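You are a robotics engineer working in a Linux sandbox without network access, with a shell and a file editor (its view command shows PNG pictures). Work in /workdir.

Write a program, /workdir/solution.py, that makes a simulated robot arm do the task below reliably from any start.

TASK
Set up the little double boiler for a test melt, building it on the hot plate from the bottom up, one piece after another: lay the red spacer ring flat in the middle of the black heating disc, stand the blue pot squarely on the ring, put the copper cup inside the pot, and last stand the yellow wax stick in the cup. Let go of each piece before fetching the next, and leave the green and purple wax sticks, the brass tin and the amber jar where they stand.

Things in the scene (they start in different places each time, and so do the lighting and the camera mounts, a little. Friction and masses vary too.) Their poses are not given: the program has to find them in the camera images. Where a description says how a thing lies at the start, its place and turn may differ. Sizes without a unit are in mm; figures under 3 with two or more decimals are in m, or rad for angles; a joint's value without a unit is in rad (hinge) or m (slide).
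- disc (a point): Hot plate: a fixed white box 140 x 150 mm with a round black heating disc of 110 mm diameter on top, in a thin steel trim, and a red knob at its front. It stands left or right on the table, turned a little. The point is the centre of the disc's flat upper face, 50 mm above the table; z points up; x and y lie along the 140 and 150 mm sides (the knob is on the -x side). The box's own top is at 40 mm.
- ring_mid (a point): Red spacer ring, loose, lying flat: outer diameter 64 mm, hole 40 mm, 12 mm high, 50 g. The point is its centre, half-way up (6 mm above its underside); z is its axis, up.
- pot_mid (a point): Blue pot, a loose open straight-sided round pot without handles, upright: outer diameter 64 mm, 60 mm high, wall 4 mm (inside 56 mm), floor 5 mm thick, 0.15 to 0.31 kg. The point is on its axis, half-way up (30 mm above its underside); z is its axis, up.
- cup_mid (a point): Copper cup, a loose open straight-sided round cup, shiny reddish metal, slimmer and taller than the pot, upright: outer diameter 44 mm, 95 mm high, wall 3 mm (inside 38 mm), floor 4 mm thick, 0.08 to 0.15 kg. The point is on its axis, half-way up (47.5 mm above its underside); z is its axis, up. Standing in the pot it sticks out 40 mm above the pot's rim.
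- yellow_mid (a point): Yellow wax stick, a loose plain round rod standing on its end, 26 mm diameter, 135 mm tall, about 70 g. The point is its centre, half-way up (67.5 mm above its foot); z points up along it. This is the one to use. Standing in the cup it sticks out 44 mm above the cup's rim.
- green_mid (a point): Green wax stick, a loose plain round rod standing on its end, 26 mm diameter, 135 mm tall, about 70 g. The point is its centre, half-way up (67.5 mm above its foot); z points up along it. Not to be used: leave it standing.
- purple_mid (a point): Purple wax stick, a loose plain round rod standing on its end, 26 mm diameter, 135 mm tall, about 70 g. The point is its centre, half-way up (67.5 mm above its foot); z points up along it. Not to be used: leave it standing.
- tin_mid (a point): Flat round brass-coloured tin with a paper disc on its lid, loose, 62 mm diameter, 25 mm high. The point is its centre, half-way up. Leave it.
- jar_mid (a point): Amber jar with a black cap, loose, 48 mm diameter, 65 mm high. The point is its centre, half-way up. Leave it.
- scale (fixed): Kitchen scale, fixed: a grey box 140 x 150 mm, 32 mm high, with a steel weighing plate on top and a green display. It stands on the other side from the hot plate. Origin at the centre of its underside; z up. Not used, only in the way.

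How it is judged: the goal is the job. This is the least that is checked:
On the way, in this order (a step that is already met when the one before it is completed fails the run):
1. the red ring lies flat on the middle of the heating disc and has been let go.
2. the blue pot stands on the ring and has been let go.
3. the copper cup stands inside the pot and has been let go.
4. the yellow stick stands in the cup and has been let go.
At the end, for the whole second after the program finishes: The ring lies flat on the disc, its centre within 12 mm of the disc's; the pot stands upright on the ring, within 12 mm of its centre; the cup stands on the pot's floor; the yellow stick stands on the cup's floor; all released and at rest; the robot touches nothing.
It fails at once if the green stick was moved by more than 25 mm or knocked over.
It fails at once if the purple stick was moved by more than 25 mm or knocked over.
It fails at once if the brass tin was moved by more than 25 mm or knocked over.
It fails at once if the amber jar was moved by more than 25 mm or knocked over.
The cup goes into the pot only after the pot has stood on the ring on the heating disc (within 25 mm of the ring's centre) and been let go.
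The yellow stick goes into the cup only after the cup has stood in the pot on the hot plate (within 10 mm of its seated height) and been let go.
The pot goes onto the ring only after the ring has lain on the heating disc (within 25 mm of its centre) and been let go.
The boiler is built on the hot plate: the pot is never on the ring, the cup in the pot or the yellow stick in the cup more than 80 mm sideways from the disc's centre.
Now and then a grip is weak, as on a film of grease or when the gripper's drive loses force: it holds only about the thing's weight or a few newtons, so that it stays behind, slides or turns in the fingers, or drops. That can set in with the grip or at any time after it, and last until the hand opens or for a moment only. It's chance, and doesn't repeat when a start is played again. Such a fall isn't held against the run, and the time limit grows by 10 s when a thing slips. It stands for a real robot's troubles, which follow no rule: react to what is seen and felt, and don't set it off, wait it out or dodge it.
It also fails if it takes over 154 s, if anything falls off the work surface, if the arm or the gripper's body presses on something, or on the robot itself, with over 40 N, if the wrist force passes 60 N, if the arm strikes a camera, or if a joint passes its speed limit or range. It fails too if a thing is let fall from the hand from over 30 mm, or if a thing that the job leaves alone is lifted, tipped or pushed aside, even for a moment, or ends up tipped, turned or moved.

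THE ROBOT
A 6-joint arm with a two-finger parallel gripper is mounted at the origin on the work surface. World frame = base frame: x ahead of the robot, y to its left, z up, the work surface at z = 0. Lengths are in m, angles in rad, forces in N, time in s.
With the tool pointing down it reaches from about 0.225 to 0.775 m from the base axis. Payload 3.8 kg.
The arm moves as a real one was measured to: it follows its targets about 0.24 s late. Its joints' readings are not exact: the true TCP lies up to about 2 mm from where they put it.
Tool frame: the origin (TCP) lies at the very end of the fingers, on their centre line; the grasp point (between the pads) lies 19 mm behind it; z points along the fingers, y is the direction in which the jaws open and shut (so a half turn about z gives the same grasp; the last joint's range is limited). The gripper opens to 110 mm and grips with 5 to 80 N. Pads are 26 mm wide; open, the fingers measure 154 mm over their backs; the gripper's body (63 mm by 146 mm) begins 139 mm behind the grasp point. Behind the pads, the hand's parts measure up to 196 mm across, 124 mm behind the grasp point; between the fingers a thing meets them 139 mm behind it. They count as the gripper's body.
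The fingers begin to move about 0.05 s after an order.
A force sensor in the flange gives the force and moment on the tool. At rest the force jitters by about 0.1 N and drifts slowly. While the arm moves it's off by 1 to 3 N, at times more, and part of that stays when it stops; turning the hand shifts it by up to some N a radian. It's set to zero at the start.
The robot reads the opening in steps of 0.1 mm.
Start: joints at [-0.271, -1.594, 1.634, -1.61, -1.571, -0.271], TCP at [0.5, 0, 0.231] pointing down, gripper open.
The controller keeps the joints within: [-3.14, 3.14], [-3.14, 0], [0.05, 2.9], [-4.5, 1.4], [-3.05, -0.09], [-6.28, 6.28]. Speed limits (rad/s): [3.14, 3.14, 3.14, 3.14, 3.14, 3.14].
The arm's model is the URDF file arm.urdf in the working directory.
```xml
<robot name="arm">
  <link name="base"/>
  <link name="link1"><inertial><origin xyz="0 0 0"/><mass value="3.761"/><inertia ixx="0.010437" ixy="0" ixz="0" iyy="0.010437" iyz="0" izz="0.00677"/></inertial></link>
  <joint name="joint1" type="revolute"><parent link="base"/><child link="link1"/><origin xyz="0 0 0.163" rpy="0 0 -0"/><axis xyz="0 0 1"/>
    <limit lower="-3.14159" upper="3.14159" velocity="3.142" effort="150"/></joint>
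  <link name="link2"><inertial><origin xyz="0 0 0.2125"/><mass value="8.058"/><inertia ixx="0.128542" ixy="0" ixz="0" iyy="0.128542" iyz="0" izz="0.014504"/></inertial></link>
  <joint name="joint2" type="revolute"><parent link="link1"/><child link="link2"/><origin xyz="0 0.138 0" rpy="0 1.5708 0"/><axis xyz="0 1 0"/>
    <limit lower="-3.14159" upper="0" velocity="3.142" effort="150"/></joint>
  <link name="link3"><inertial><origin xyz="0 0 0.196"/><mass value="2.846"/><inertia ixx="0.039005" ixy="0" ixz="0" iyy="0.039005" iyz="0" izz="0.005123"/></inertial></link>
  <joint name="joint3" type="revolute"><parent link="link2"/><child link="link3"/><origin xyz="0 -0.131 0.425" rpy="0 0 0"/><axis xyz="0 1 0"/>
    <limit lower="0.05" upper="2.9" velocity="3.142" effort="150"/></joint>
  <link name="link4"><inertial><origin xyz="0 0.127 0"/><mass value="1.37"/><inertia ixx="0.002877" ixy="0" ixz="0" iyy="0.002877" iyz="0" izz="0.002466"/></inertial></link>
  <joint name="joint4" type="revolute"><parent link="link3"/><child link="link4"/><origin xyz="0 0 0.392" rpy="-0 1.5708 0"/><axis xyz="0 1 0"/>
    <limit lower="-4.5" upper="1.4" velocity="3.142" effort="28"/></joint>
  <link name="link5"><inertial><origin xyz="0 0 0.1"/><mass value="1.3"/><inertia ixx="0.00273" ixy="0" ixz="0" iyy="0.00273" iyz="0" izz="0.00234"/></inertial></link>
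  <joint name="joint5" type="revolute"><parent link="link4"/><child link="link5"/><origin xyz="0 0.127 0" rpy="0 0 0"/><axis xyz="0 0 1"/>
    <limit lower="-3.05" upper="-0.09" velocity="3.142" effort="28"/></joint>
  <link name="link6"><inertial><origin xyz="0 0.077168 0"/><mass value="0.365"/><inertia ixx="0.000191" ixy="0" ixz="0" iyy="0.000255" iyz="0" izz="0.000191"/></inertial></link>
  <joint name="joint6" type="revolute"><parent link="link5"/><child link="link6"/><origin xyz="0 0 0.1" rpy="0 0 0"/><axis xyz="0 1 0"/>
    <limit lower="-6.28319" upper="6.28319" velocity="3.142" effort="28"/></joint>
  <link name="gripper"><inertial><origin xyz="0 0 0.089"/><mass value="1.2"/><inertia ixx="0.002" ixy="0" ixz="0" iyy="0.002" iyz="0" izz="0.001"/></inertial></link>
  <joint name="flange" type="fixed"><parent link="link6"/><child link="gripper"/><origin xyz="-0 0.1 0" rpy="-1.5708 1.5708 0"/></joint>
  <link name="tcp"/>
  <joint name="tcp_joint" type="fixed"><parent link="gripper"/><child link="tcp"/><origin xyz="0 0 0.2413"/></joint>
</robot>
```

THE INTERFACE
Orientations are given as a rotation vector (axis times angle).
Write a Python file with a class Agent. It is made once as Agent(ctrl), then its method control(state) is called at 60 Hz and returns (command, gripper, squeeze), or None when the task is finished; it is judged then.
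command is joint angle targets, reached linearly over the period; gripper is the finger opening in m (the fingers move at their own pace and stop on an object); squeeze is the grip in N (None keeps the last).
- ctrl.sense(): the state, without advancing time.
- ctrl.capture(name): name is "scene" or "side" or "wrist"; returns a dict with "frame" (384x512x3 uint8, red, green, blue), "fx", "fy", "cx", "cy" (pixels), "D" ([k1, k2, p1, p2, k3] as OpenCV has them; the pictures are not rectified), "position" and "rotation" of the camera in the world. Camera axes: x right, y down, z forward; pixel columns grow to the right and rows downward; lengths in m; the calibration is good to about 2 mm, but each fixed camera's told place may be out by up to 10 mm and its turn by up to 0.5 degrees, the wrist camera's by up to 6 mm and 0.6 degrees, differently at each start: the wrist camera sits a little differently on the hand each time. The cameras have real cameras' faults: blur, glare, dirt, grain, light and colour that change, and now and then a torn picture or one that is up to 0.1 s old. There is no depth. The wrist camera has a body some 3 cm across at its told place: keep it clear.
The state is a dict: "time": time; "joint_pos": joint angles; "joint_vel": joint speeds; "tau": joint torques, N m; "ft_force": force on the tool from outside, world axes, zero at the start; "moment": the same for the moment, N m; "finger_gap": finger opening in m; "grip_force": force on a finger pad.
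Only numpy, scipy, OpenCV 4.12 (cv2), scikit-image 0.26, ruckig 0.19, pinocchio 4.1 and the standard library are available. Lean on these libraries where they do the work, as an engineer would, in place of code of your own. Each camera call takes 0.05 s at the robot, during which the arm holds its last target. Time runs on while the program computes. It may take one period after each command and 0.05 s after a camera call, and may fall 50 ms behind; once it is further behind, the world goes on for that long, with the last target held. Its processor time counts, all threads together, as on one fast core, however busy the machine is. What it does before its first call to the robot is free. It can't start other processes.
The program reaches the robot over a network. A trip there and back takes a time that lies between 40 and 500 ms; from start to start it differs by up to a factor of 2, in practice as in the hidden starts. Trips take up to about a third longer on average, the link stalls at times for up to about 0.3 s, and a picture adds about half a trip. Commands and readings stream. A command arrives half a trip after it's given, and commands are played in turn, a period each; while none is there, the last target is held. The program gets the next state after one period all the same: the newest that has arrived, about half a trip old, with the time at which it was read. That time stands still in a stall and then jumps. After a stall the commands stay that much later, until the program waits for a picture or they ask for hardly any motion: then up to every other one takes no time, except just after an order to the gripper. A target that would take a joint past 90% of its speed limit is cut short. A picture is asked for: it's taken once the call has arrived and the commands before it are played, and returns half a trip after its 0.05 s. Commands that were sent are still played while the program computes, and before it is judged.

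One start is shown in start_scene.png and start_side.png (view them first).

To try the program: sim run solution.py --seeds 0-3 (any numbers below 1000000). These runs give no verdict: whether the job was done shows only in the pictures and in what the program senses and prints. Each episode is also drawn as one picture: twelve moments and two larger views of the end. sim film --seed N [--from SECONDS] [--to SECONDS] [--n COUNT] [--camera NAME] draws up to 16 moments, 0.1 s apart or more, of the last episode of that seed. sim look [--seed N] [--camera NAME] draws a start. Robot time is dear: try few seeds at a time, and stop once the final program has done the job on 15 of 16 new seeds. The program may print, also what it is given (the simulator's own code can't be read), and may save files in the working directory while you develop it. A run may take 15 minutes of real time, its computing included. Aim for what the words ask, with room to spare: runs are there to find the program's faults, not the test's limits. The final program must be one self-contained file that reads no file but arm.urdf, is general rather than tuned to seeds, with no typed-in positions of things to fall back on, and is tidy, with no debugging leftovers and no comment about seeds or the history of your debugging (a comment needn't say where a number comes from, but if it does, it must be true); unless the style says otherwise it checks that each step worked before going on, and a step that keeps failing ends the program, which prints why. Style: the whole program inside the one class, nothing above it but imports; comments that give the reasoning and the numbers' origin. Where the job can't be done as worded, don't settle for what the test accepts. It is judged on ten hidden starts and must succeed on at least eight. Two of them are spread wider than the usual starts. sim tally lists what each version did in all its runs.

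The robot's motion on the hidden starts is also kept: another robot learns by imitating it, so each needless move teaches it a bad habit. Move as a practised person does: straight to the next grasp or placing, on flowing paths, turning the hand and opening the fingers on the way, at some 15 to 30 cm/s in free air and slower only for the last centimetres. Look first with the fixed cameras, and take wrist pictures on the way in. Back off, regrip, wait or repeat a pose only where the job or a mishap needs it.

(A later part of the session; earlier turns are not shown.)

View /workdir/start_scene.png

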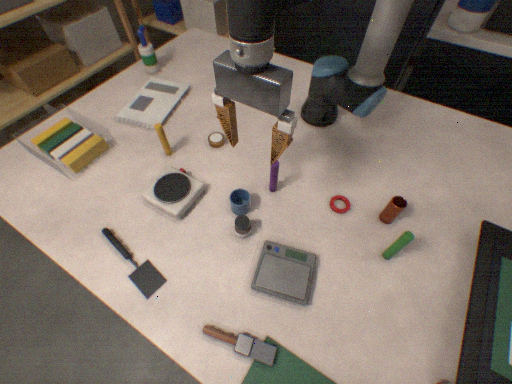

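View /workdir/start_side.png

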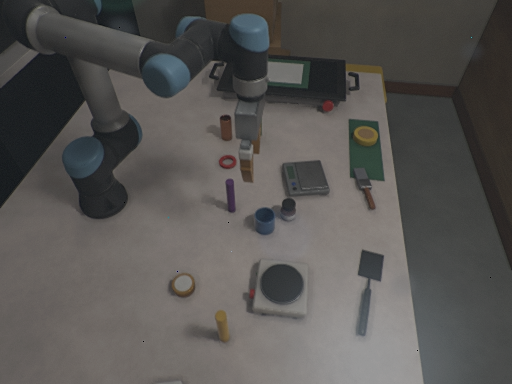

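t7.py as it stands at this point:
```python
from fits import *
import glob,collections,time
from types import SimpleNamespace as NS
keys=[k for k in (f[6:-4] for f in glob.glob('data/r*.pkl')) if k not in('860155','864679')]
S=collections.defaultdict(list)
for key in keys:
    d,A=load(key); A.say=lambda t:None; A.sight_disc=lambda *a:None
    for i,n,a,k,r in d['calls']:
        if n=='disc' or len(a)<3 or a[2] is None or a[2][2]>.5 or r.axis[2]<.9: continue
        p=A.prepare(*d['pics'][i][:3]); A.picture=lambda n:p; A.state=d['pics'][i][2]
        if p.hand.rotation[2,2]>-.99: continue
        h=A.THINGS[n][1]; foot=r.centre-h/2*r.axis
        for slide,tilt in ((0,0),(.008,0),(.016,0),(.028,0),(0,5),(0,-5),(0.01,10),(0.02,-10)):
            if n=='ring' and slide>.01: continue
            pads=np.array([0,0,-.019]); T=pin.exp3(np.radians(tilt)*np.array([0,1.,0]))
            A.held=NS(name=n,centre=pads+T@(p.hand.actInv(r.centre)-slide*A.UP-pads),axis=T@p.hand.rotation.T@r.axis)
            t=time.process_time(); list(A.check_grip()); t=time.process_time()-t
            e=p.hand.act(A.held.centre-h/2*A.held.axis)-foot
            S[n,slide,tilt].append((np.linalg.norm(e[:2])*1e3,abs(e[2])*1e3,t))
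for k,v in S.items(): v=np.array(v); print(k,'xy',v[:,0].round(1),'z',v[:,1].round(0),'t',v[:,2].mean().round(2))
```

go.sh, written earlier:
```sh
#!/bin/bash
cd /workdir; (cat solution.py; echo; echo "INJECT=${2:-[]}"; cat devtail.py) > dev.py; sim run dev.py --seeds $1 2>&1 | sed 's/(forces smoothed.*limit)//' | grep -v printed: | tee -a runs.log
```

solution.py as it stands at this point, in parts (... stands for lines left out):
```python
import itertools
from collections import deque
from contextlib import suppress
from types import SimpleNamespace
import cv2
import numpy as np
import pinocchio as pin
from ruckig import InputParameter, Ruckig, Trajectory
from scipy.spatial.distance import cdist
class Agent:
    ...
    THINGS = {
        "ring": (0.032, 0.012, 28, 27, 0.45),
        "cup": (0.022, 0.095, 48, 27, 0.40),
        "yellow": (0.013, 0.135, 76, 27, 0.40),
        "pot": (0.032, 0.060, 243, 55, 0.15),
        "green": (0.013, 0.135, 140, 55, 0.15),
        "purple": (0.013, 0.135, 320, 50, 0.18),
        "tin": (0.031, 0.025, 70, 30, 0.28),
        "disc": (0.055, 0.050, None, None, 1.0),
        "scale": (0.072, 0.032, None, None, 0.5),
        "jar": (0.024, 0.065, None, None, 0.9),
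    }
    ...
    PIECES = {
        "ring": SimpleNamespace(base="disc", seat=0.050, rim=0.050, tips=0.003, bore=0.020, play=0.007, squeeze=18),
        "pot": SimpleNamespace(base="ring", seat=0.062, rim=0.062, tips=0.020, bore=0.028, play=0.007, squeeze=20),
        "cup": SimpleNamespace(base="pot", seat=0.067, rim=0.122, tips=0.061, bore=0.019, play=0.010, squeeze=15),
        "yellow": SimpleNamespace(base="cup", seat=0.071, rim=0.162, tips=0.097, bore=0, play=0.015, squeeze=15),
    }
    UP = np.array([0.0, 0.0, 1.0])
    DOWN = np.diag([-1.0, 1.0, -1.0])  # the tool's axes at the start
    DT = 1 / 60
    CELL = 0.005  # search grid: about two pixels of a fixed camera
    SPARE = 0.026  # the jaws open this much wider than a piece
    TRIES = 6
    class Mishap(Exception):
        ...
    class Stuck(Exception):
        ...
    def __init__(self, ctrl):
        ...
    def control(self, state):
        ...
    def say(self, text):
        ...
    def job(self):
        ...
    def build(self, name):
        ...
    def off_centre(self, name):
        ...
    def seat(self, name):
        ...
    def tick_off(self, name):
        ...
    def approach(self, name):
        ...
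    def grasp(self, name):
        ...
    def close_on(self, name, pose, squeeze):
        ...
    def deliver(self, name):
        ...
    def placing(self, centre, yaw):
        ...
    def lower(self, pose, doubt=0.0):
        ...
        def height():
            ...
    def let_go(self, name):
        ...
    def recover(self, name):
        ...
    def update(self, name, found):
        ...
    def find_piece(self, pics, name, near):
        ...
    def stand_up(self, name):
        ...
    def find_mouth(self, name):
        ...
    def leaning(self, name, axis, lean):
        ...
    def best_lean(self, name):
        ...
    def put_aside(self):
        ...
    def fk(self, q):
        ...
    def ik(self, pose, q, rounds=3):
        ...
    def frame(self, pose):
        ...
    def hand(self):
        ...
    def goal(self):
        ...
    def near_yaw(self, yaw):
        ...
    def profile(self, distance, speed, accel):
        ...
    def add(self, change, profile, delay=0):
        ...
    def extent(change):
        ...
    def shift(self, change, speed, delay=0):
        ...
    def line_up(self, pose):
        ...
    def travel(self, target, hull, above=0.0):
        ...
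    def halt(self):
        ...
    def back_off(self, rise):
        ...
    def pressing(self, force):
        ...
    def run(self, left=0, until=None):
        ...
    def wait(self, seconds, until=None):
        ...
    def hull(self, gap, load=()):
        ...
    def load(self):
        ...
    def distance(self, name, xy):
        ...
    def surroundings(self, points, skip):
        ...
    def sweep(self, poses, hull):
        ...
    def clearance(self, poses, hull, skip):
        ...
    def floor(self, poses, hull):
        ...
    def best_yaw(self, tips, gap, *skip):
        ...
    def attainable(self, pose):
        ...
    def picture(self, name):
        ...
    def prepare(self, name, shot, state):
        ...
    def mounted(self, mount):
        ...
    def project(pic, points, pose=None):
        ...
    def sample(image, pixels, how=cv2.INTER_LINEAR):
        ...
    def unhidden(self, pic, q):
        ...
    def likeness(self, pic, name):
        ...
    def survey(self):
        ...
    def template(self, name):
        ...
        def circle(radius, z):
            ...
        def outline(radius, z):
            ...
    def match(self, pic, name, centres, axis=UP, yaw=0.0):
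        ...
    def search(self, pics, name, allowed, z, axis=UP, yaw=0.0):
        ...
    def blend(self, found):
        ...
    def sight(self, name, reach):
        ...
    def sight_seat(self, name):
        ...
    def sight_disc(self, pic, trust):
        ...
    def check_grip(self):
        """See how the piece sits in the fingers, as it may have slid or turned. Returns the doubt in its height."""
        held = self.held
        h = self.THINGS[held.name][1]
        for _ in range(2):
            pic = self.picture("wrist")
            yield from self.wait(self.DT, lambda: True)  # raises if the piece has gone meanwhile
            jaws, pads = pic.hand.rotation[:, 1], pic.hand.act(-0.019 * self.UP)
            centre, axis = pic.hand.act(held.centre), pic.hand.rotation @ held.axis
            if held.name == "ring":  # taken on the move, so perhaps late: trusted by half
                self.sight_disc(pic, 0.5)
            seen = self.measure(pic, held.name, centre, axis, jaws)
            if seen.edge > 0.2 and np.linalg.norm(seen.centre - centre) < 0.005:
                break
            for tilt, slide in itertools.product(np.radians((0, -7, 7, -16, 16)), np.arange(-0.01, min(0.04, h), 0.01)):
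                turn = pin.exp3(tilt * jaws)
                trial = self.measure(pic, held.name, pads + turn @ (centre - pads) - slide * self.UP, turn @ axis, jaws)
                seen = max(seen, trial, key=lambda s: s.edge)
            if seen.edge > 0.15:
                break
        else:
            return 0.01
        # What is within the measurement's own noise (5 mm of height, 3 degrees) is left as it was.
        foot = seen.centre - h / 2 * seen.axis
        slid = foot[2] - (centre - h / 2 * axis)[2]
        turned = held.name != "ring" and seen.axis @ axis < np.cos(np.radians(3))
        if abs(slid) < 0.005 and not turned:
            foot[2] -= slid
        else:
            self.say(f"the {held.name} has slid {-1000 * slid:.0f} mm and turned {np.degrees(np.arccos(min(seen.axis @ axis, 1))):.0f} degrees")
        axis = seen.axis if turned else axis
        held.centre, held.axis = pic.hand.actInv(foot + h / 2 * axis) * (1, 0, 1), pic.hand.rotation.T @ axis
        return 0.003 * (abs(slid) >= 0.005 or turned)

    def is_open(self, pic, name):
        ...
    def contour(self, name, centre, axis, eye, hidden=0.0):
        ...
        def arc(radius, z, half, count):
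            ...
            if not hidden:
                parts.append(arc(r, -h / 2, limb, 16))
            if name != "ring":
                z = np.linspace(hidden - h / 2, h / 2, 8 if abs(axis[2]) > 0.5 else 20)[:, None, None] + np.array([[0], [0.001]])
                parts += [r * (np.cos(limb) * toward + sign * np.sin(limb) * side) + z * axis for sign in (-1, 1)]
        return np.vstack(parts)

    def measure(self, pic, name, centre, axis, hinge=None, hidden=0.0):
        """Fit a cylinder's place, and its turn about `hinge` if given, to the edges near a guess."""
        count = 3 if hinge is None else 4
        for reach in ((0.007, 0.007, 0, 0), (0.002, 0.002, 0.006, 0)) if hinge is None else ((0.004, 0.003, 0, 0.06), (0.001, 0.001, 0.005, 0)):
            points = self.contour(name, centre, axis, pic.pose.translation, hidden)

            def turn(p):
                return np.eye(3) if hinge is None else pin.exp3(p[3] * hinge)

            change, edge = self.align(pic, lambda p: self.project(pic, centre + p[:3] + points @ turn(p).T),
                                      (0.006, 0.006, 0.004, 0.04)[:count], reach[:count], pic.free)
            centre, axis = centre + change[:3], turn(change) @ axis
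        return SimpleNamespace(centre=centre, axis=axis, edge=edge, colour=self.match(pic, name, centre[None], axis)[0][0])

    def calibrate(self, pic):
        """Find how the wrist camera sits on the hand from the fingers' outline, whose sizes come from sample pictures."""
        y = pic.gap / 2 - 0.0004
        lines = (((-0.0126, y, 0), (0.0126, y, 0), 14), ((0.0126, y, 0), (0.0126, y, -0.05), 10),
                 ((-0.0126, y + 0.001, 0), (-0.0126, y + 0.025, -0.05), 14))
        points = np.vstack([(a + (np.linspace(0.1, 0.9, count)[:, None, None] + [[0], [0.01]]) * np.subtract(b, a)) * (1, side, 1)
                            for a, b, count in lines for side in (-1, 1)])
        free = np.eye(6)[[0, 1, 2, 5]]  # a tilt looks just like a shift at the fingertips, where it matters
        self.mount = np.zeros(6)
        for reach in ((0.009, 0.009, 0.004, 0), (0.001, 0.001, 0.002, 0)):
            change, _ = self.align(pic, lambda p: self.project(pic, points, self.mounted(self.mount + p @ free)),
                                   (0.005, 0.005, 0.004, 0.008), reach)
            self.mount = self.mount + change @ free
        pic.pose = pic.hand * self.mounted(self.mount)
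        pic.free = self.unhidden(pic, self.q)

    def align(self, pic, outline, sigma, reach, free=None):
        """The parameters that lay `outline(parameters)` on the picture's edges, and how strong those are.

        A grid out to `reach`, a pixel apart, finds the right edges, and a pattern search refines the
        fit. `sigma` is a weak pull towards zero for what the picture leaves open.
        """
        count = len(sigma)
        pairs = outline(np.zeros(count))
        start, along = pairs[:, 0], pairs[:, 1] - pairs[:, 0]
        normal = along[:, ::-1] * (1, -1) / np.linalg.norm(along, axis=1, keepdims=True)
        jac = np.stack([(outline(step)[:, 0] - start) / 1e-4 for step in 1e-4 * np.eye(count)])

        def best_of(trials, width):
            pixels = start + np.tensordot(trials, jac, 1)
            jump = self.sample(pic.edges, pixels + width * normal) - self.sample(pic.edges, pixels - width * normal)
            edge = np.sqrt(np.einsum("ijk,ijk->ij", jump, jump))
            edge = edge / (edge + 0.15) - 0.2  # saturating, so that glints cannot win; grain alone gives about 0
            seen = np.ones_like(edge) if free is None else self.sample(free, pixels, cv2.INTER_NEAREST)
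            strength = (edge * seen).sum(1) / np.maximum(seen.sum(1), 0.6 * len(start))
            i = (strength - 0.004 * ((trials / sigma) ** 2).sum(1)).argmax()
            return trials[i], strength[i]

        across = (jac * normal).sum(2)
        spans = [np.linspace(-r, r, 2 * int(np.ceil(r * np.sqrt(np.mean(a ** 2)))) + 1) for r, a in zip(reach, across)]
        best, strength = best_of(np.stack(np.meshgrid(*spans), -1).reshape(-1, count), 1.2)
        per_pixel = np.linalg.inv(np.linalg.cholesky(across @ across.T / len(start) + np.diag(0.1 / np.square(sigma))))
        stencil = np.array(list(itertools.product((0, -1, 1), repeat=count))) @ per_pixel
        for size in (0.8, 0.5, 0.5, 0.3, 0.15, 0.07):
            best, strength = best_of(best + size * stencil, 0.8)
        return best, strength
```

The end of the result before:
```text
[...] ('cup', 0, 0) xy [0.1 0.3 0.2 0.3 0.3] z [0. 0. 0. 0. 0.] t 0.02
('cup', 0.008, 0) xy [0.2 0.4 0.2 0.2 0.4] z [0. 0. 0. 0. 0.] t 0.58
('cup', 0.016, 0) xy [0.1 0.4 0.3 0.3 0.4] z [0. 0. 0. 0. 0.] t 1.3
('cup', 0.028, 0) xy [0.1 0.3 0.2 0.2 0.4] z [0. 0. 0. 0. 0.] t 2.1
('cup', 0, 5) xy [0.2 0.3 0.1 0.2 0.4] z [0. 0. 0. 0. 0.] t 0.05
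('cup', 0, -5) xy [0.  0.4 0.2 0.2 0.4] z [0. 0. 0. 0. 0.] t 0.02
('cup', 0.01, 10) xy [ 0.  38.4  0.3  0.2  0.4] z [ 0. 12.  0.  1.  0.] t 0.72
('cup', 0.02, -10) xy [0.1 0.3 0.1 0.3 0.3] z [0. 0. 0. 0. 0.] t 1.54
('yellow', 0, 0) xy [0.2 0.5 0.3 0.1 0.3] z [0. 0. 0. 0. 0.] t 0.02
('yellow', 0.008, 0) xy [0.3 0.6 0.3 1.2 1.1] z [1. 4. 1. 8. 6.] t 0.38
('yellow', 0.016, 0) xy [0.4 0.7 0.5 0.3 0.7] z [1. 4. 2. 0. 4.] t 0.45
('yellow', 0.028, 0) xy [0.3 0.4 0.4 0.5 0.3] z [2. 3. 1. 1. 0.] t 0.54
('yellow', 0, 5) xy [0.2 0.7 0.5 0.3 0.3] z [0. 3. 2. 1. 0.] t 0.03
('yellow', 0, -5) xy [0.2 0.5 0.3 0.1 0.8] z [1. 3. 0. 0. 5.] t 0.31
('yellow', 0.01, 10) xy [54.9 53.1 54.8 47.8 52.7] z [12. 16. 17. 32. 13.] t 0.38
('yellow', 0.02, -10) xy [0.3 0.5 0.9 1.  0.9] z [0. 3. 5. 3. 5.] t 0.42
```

```bash
cd /workdir; python - <<'E'
s=open('solution.py').read()
def rep(a,b):
    global s
    assert s.count(a)==1,(s.count(a),a)
    s=s.replace(a,b)
def between(a,b,new):
    global s
    i=s.index(a); j=s.index(b,i); s=s[:i]+new+s[j:]
between("    def measure(self","    def calibrate",'''    def measure(self, pic, name, centre, axis, hinge=None, hidden=0.0):
        """Fit a cylinder's place, and its turn about `hinge` if given, to the edges near a guess."""
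        basis = np.eye(3)
        if hinge is None:
            sigma, reaches = (0.006, 0.006, 0.004), ((0.007, 0.007, 0), (0.002, 0.002, 0.006))
        elif hinge[2] > 0.5:  # lying on the table
            sigma, reaches = (0.006, 0.006, 0.004, 0.1), ((0.005, 0.005, 0, 0.12), (0.002, 0.002, 0.004, 0))
        else:  # in the jaws, which centre it along the hinge but may let it slide
            sigma, reaches = (0.004, 0.002, 0.009, 0.05), ((0.003, 0, 0.015, 0.04), (0.001, 0.001, 0.003, 0))
            basis = np.array([np.cross(hinge, self.UP), hinge, self.UP])

        def turn(p):
            return np.eye(3) if hinge is None else pin.exp3(p[3] * hinge)

        for reach in reaches:
            points = self.contour(name, centre, axis, pic.pose.translation, hidden)
            change, edge = self.align(pic, lambda p: self.project(pic, centre + p[:3] @ basis + points @ turn(p).T),
                                      sigma, reach, pic.free)
            centre, axis = centre + change[:3] @ basis, turn(change) @ axis
        return SimpleNamespace(centre=centre, axis=axis, edge=edge, colour=self.match(pic, name, centre[None], axis)[0][0])

''')
between("            if seen.edge > 0.2 and np.linalg","        else:\n            return 0.01",'''            if seen.edge > 0.18 and np.linalg.norm(seen.centre - centre) < 0.005:
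                break
            # Try further afield. Seen end-on there are fewer edges to miss, so a turn must earn its place.
            for tilt, slide in itertools.product(np.radians((0, -6, 6)), (0.01, 0.03) if h > 0.03 else (0.005,)):
                turn = pin.exp3(tilt * jaws)
                trial = self.measure(pic, held.name, pads + turn @ (centre - pads) - slide * self.UP, turn @ axis, jaws)
                seen = max(seen, trial, key=lambda s: s.edge - 0.15 * np.linalg.norm(s.axis - axis))
            if seen.edge > 0.13:
                break
''')
open('solution.py','w').write(s)
E
python t7.py
```

```text
('ring', 0, 0) xy [0.4 0.9 0.8 0.  0.7 0.3 0.2] z [0. 0. 0. 0. 0. 0. 0.] t 0.02
('ring', 0.008, 0) xy [0.4 0.5 0.7 0.6 0.5 0.3 0.2] z [0. 1. 1. 1. 1. 0. 0.] t 0.08
('ring', 0, 5) xy [1.5 1.6 1.1 1.8 1.5 0.8 0.6] z [0. 0. 0. 0. 0. 0. 0.] t 0.02
('ring', 0, -5) xy [1.3 0.6 0.5 0.1 0.4 0.6 0.5] z [0. 0. 0. 0. 0. 0. 0.] t 0.02
('ring', 0.01, 10) xy [2.6 2.7 2.1 4.4 3.1 2.6 0.9] z [3. 4. 3. 7. 5. 4. 1.] t 0.07
('pot', 0, 0) xy [0.1 0.3 0.2 0.3 0.3 1.  0.2] z [0. 0. 0. 0. 0. 0. 0.] t 0.02
('pot', 0.008, 0) xy [0.1 0.3 0.1 0.4 0.3 1.  0.2] z [0. 0. 0. 0. 0. 1. 0.] t 0.14
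('pot', 0.016, 0) xy [0.1 0.3 0.1 0.3 0.3 0.8 0.1] z [0. 0. 0. 0. 0. 1. 0.] t 0.15
('pot', 0.028, 0) xy [0.1 0.3 0.1 0.3 0.3 1.  0.1] z [0. 0. 0. 0. 0. 1. 0.] t 0.2
('pot', 0, 5) xy [0.1 0.3 0.1 0.3 0.3 0.7 0.2] z [0. 0. 0. 0. 0. 1. 0.] t 0.02
('pot', 0, -5) xy [0.1 0.3 0.2 0.5 0.3 3.2 0.3] z [0. 0. 0. 0. 0. 0. 0.] t 0.02
('pot', 0.01, 10) xy [0.1 1.6 9.7 0.3 0.3 0.1 3.7] z [ 0. 10. 11.  0.  0.  0. 11.] t 0.11
('pot', 0.02, -10) xy [0.1 0.3 0.3 0.3 0.3 3.  0.2] z [0. 0. 0. 0. 0. 2. 0.] t 0.15
('cup', 0, 0) xy [0.1 0.3 0.2 0.2 0.4] z [0. 0. 0. 0. 0.] t 0.02
('cup', 0.008, 0) xy [0.1 0.3 0.2 0.3 0.3] z [0. 0. 0. 0. 0.] t 0.17
('cup', 0.016, 0) xy [0.1 0.3 0.3 0.2 0.4] z [0. 0. 0. 0. 0.] t 0.36
('cup', 0.028, 0) xy [0.  0.3 0.2 0.2 0.3] z [1. 0. 0. 0. 0.] t 0.52
('cup', 0, 5) xy [0.1 0.3 0.1 0.2 0.3] z [0. 0. 0. 0. 0.] t 0.07
('cup', 0, -5) xy [0.1 0.4 0.3 9.1 0.4] z [0. 0. 0. 0. 0.] t 0.06
('cup', 0.01, 10) xy [0.1 0.6 0.4 0.3 0.4] z [0. 0. 1. 0. 0.] t 0.17
('cup', 0.02, -10) xy [0.  0.4 0.2 0.2 0.4] z [0. 0. 0. 0. 0.] t 0.46
('yellow', 0, 0) xy [0.4 0.8 0.3 0.2 0.3] z [0. 0. 0. 0. 0.] t 0.04
('yellow', 0.008, 0) xy [0.3 0.7 0.3 0.3 0.4] z [1. 3. 1. 2. 1.] t 0.16
('yellow', 0.016, 0) xy [0.2 0.6 0.3 0.1 0.3] z [0. 4. 1. 0. 0.] t 0.1
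('yellow', 0.028, 0) xy [0.3 0.7 0.3 0.6 0.3] z [0. 4. 0. 1. 1.] t 0.1
('yellow', 0, 5) xy [9.  0.5 0.4 0.2 0.3] z [0. 3. 2. 1. 0.] t 0.03
('yellow', 0, -5) xy [ 0.3  0.6  0.5 10.7  0.3] z [1. 3. 2. 1. 0.] t 0.06
('yellow', 0.01, 10) xy [0.3 0.7 0.3 0.1 0.3] z [1. 4. 2. 0. 1.] t 0.09
('yellow', 0.02, -10) xy [0.8 0.5 0.4 0.1 5.1] z [6. 3. 2. 0. 0.] t 0.1
```

```bash
cd /workdir; sed -i 's/(0.003, 0, 0.015, 0.04)/(0.003, 0, 0.015, 0.1)/; s/(0.004, 0.002, 0.009, 0.05)/(0.004, 0.002, 0.009, 0.07)/; s/np.ceil(r \* np.sqrt(np.mean(a \*\* 2)))/np.ceil(r * np.sqrt(np.mean(a ** 2)) \/ 1.3)/; s/a pixel apart, finds/1.3 pixels apart, finds/' solution.py; python t7.py | cut -c1-120; ./go.sh 9-16
```

```text
('ring', 0, 0) xy [0.4 1.  0.8 0.6 0.6 0.3 0.2] z [0. 0. 0. 0. 0. 0. 0.] t 0.01
('ring', 0.008, 0) xy [0.5 0.6 0.7 0.1 0.5 0.3 0.1] z [0. 1. 1. 0. 0. 0. 0.] t 0.05
('ring', 0, 5) xy [1.6 1.2 1.1 1.8 0.8 0.5 0.7] z [0. 0. 0. 0. 0. 0. 0.] t 0.01
('ring', 0, -5) xy [1.1 0.7 0.5 0.2 0.4 0.3 0.1] z [0. 0. 0. 0. 0. 0. 0.] t 0.01
('ring', 0.01, 10) xy [2.5 2.8 2.  4.1 3.1 3.5 0.8] z [3. 4. 3. 7. 5. 5. 1.] t 0.04
('pot', 0, 0) xy [0.1 0.3 0.2 0.3 0.3 0.9 0.1] z [0. 0. 0. 0. 0. 0. 0.] t 0.02
('pot', 0.008, 0) xy [0.1 0.3 0.1 0.3 0.3 0.8 0.1] z [0. 0. 0. 0. 0. 1. 0.] t 0.11
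('pot', 0.016, 0) xy [0.1 0.3 0.1 0.3 0.3 0.7 0.2] z [0. 0. 0. 0. 0. 1. 0.] t 0.12
('pot', 0.028, 0) xy [0.2 0.3 0.1 0.3 0.3 1.  0.2] z [1. 0. 0. 0. 0. 1. 0.] t 0.22
('pot', 0, 5) xy [0.2 0.4 0.1 0.3 0.3 0.9 0.2] z [0. 0. 0. 0. 0. 1. 0.] t 0.02
('pot', 0, -5) xy [0.1 0.4 0.1 0.3 0.3 2.4 0.2] z [0. 0. 0. 0. 0. 2. 0.] t 0.02
('pot', 0.01, 10) xy [0.1 0.4 9.3 0.3 0.3 4.2 0.3] z [ 1.  6. 11.  0.  0. 11.  0.] t 0.08
('pot', 0.02, -10) xy [0.3 0.3 0.3 0.3 0.3 3.  0.3] z [0. 0. 0. 0. 0. 2. 0.] t 0.13
('cup', 0, 0) xy [0.1 0.3 0.2 0.2 0.4] z [0. 0. 0. 0. 0.] t 0.02
('cup', 0.008, 0) xy [0.1 0.3 0.2 0.2 0.4] z [0. 0. 0. 0. 1.] t 0.12
('cup', 0.016, 0) xy [0.1 0.3 0.1 0.3 0.4] z [0. 0. 0. 0. 0.] t 0.13
('cup', 0.028, 0) xy [0.1 0.3 0.1 0.2 0.4] z [0. 0. 0. 0. 1.] t 0.47
('cup', 0, 5) xy [0.1 0.3 0.3 0.2 0.4] z [0. 0. 0. 0. 0.] t 0.05
('cup', 0, -5) xy [0.  0.4 0.1 0.3 0.4] z [0. 1. 0. 0. 0.] t 0.05
('cup', 0.01, 10) xy [0.  0.5 0.3 0.2 0.4] z [0. 0. 0. 0. 0.] t 0.12
('cup', 0.02, -10) xy [0.1 0.5 0.1 0.2 0.4] z [0. 1. 0. 1. 0.] t 0.25
('yellow', 0, 0) xy [0.4 0.5 0.4 0.2 0.3] z [0. 0. 0. 0. 0.] t 0.02
('yellow', 0.008, 0) xy [0.3 0.4 0.3 0.1 1.1] z [1. 2. 0. 1. 5.] t 0.09
('yellow', 0.016, 0) xy [0.3 0.6 0.3 0.8 0.4] z [1. 3. 1. 2. 0.] t 0.09
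('yellow', 0.028, 0) xy [0.3 0.7 0.3 1.  0.3] z [0. 3. 0. 3. 0.] t 0.1
('yellow', 0, 5) xy [0.2 0.4 0.5 0.1 0.3] z [0. 4. 2. 0. 0.] t 0.03
('yellow', 0, -5) xy [0.2 0.5 0.3 0.6 0.4] z [0. 3. 0. 0. 1.] t 0.03
('yellow', 0.01, 10) xy [0.3 0.4 0.7 0.4 0.9] z [1. 3. 4. 1. 5.] t 0.09
('yellow', 0.02, -10) xy [0.2 0.5 0.5 0.1 0.4] z [0. 3. 3. 0. 1.] t 0.09
seed 9: ran (31.15 s, 0.29 s of it while the program computed)
  peaks : {'wrist_N': 14.68, 'joint_speed': 0.27}
      6.1 s: the ring is in place, 2 mm off centre
     14.6 s: the pot is in place, 1 mm off centre
     21.7 s: the cup is in place, 0 mm off centre
       [dev] 27.42 grip force LOW 6.5 gap 23.5
       [dev] 27.52 grip force end 17.5 gap 22.6
     28.6 s: the yellow is in place, 1 mm off centre
     28.6 s: the boiler is built
    KEY 865253 pics 15 d34/95/10 r34/100/-2 d23/49/0 r28/78/-2 r34/100/-0 d34/72/1 p26/92/1 p26/42/1 p18/46/-1 c29/79/0 c23/34/-1 c26/56/-0 y30/67/-2 y24/36/-2 y27/59/-2
seed 10: ran (32.92 s, 0.23 s of it while the program computed)
  peaks : {'wrist_N': 10.45, 'joint_speed': 0.41}
      7.3 s: the ring is in place, 2 mm off centre
     13.5 s: the pot is in place, 1 mm off centre
     23.1 s: the cup is in place, 1 mm off centre
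     30.3 s: the yellow is in place, 1 mm off centre
     30.3 s: the boiler is built
    KEY 863259 pics 15 d31/88/11 r39/100/-3 d32/50/1 r36/86/1 r42/99/-2 d31/74/1 p31/89/-2 p28/43/-1 p24/79/0 c32/81/-1 c32/41/-0 c38/57/-1 y31/72/-4 y27/37/-5 y34/65/-3
seed 11: ran (32.71 s, 0.54 s of it while the program computed)
  peaks : {'wrist_N': 10.71, 'joint_speed': 0.37}
      8.4 s: the ring is in place, 3 mm off centre
     15.9 s: the pot is in place, 0 mm off centre
     22.6 s: the cup is in place, 1 mm off centre
     30.0 s: the yellow is in place, 1 mm off centre
     30.0 s: the boiler is built
    KEY 854163 pics 15 d38/96/4 r33/100/-1 d26/61/2 r31/80/-1 r38/100/-1 d36/66/1 p28/91/1 p26/44/0 p20/68/0 c29/78/1 c27/30/2 c32/55/2 y29/65/-4 y24/41/-4 y28/59/1
seed 12: ran (33.22 s, 0.43 s of it while the program computed)
  peaks : {'wrist_N': 10.36, 'joint_speed': 0.27}
      8.8 s: the ring is in place, 0 mm off centre
     15.2 s: the pot is in place, 0 mm off centre
     22.1 s: the cup is in place, 1 mm off centre
     30.5 s: the yellow is in place, 1 mm off centre
     30.5 s: the boiler is built
    KEY 865931 pics 15 d44/31/2 r43/100/-2 d31/67/-0 r36/79/-4 r42/100/-1 d41/73/2 p28/94/1 p32/45/0 p24/74/0 c31/84/-1 c30/39/-0 c27/60/0 y35/80/-4 y35/33/-4 y31/62/-0
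seed 13: ran (32.53 s, 0.6 s of it while the program computed)
  peaks : {'wrist_N': 10.18, 'joint_speed': 0.3}
      7.2 s: the ring is in place, 2 mm off centre
     16.2 s: the pot is in place, 0 mm off centre
     23.0 s: the cup is in place, 1 mm off centre
     30.0 s: the yellow is in place, 1 mm off centre
     30.0 s: the boiler is built
    KEY 882406 pics 15 d41/98/8 r38/100/-1 d31/58/1 r33/81/-1 r40/100/1 d41/66/1 p28/91/1 p26/48/-0 p21/79/-1 c33/84/-1 c29/31/-1 c30/55/-1 y32/73/-3 y29/41/-2 y30/68/0
seed 14: ran (32.72 s, 0.49 s of it while the program computed)
  peaks : {'wrist_N': 9.52, 'joint_speed': 0.32}
      7.5 s: the ring is in place, 1 mm off centre
     15.6 s: the pot is in place, 0 mm off centre
     22.5 s: the cup is in place, 0 mm off centre
     30.2 s: the yellow is in place, 1 mm off centre
     30.2 s: the boiler is built
    KEY 877780 pics 15 d39/89/6 r43/100/-2 d29/62/-1 r40/60/-4 r44/86/-1 d34/65/4 p24/96/1 p29/49/1 p24/80/1 c32/65/-1 c29/36/-0 c28/57/0 y32/91/-2 y35/48/1 y39/62/-1
seed 15: ran (34.63 s, 0.38 s of it while the program computed)
  peaks : {'wrist_N': 10.36, 'joint_speed': 0.28}
      7.8 s: the ring is in place, 1 mm off centre
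     13.8 s: the pot is in place, 2 mm off centre
     24.2 s: the cup is in place, 1 mm off centre
     31.9 s: the yellow is in place, 0 mm off centre
     31.9 s: the boiler is built
    KEY 860786 pics 15 d37/79/9 r39/100/-2 d30/43/5 r29/66/-4 r32/94/0 d35/71/3 p19/83/1 p24/37/1 p18/60/1 c21/45/-2 c27/34/2 c26/54/1 y30/72/-5 y35/49/0 y33/66/-1
seed 16: ran (32.56 s, 0.8 s of it while the program computed)
  peaks : {'wrist_N': 9.37, 'joint_speed': 0.51}
      6.9 s: the ring is in place, 1 mm off centre
     13.1 s: the pot is in place, 1 mm off centre
     17.9 s: the cup has slid 5 mm and turned 0 degrees
     20.4 s: the cup is in place, 0 mm off centre
     29.9 s: the yellow is in place, 1 mm off centre
     29.9 s: the boiler is built
    KEY 885643 pics 15 d43/64/6 r40/100/-2 d30/34/9 r32/86/-1 r36/100/-0 d36/71/2 p29/87/2 p29/49/2 p28/77/1 c34/85/0 c36/40/-5 c44/61/-2 y33/74/-2 y30/43/-3 y32/65/-1
seed 9 drawn, picture: /workdir/pics/film_30_9.png
seed 10 drawn, picture: /workdir/pics/film_30_10.png
seed 11 drawn, picture: /workdir/pics/film_30_11.png
seed 12 drawn, picture: /workdir/pics/film_30_12.png
seed 13 drawn, picture: /workdir/pics/film_30_13.png
seed 14 drawn, picture: /workdir/pics/film_30_14.png
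seed 15 drawn, picture: /workdir/pics/film_30_15.png
seed 16 drawn, picture: /workdir/pics/film_30_16.png
8 run
```

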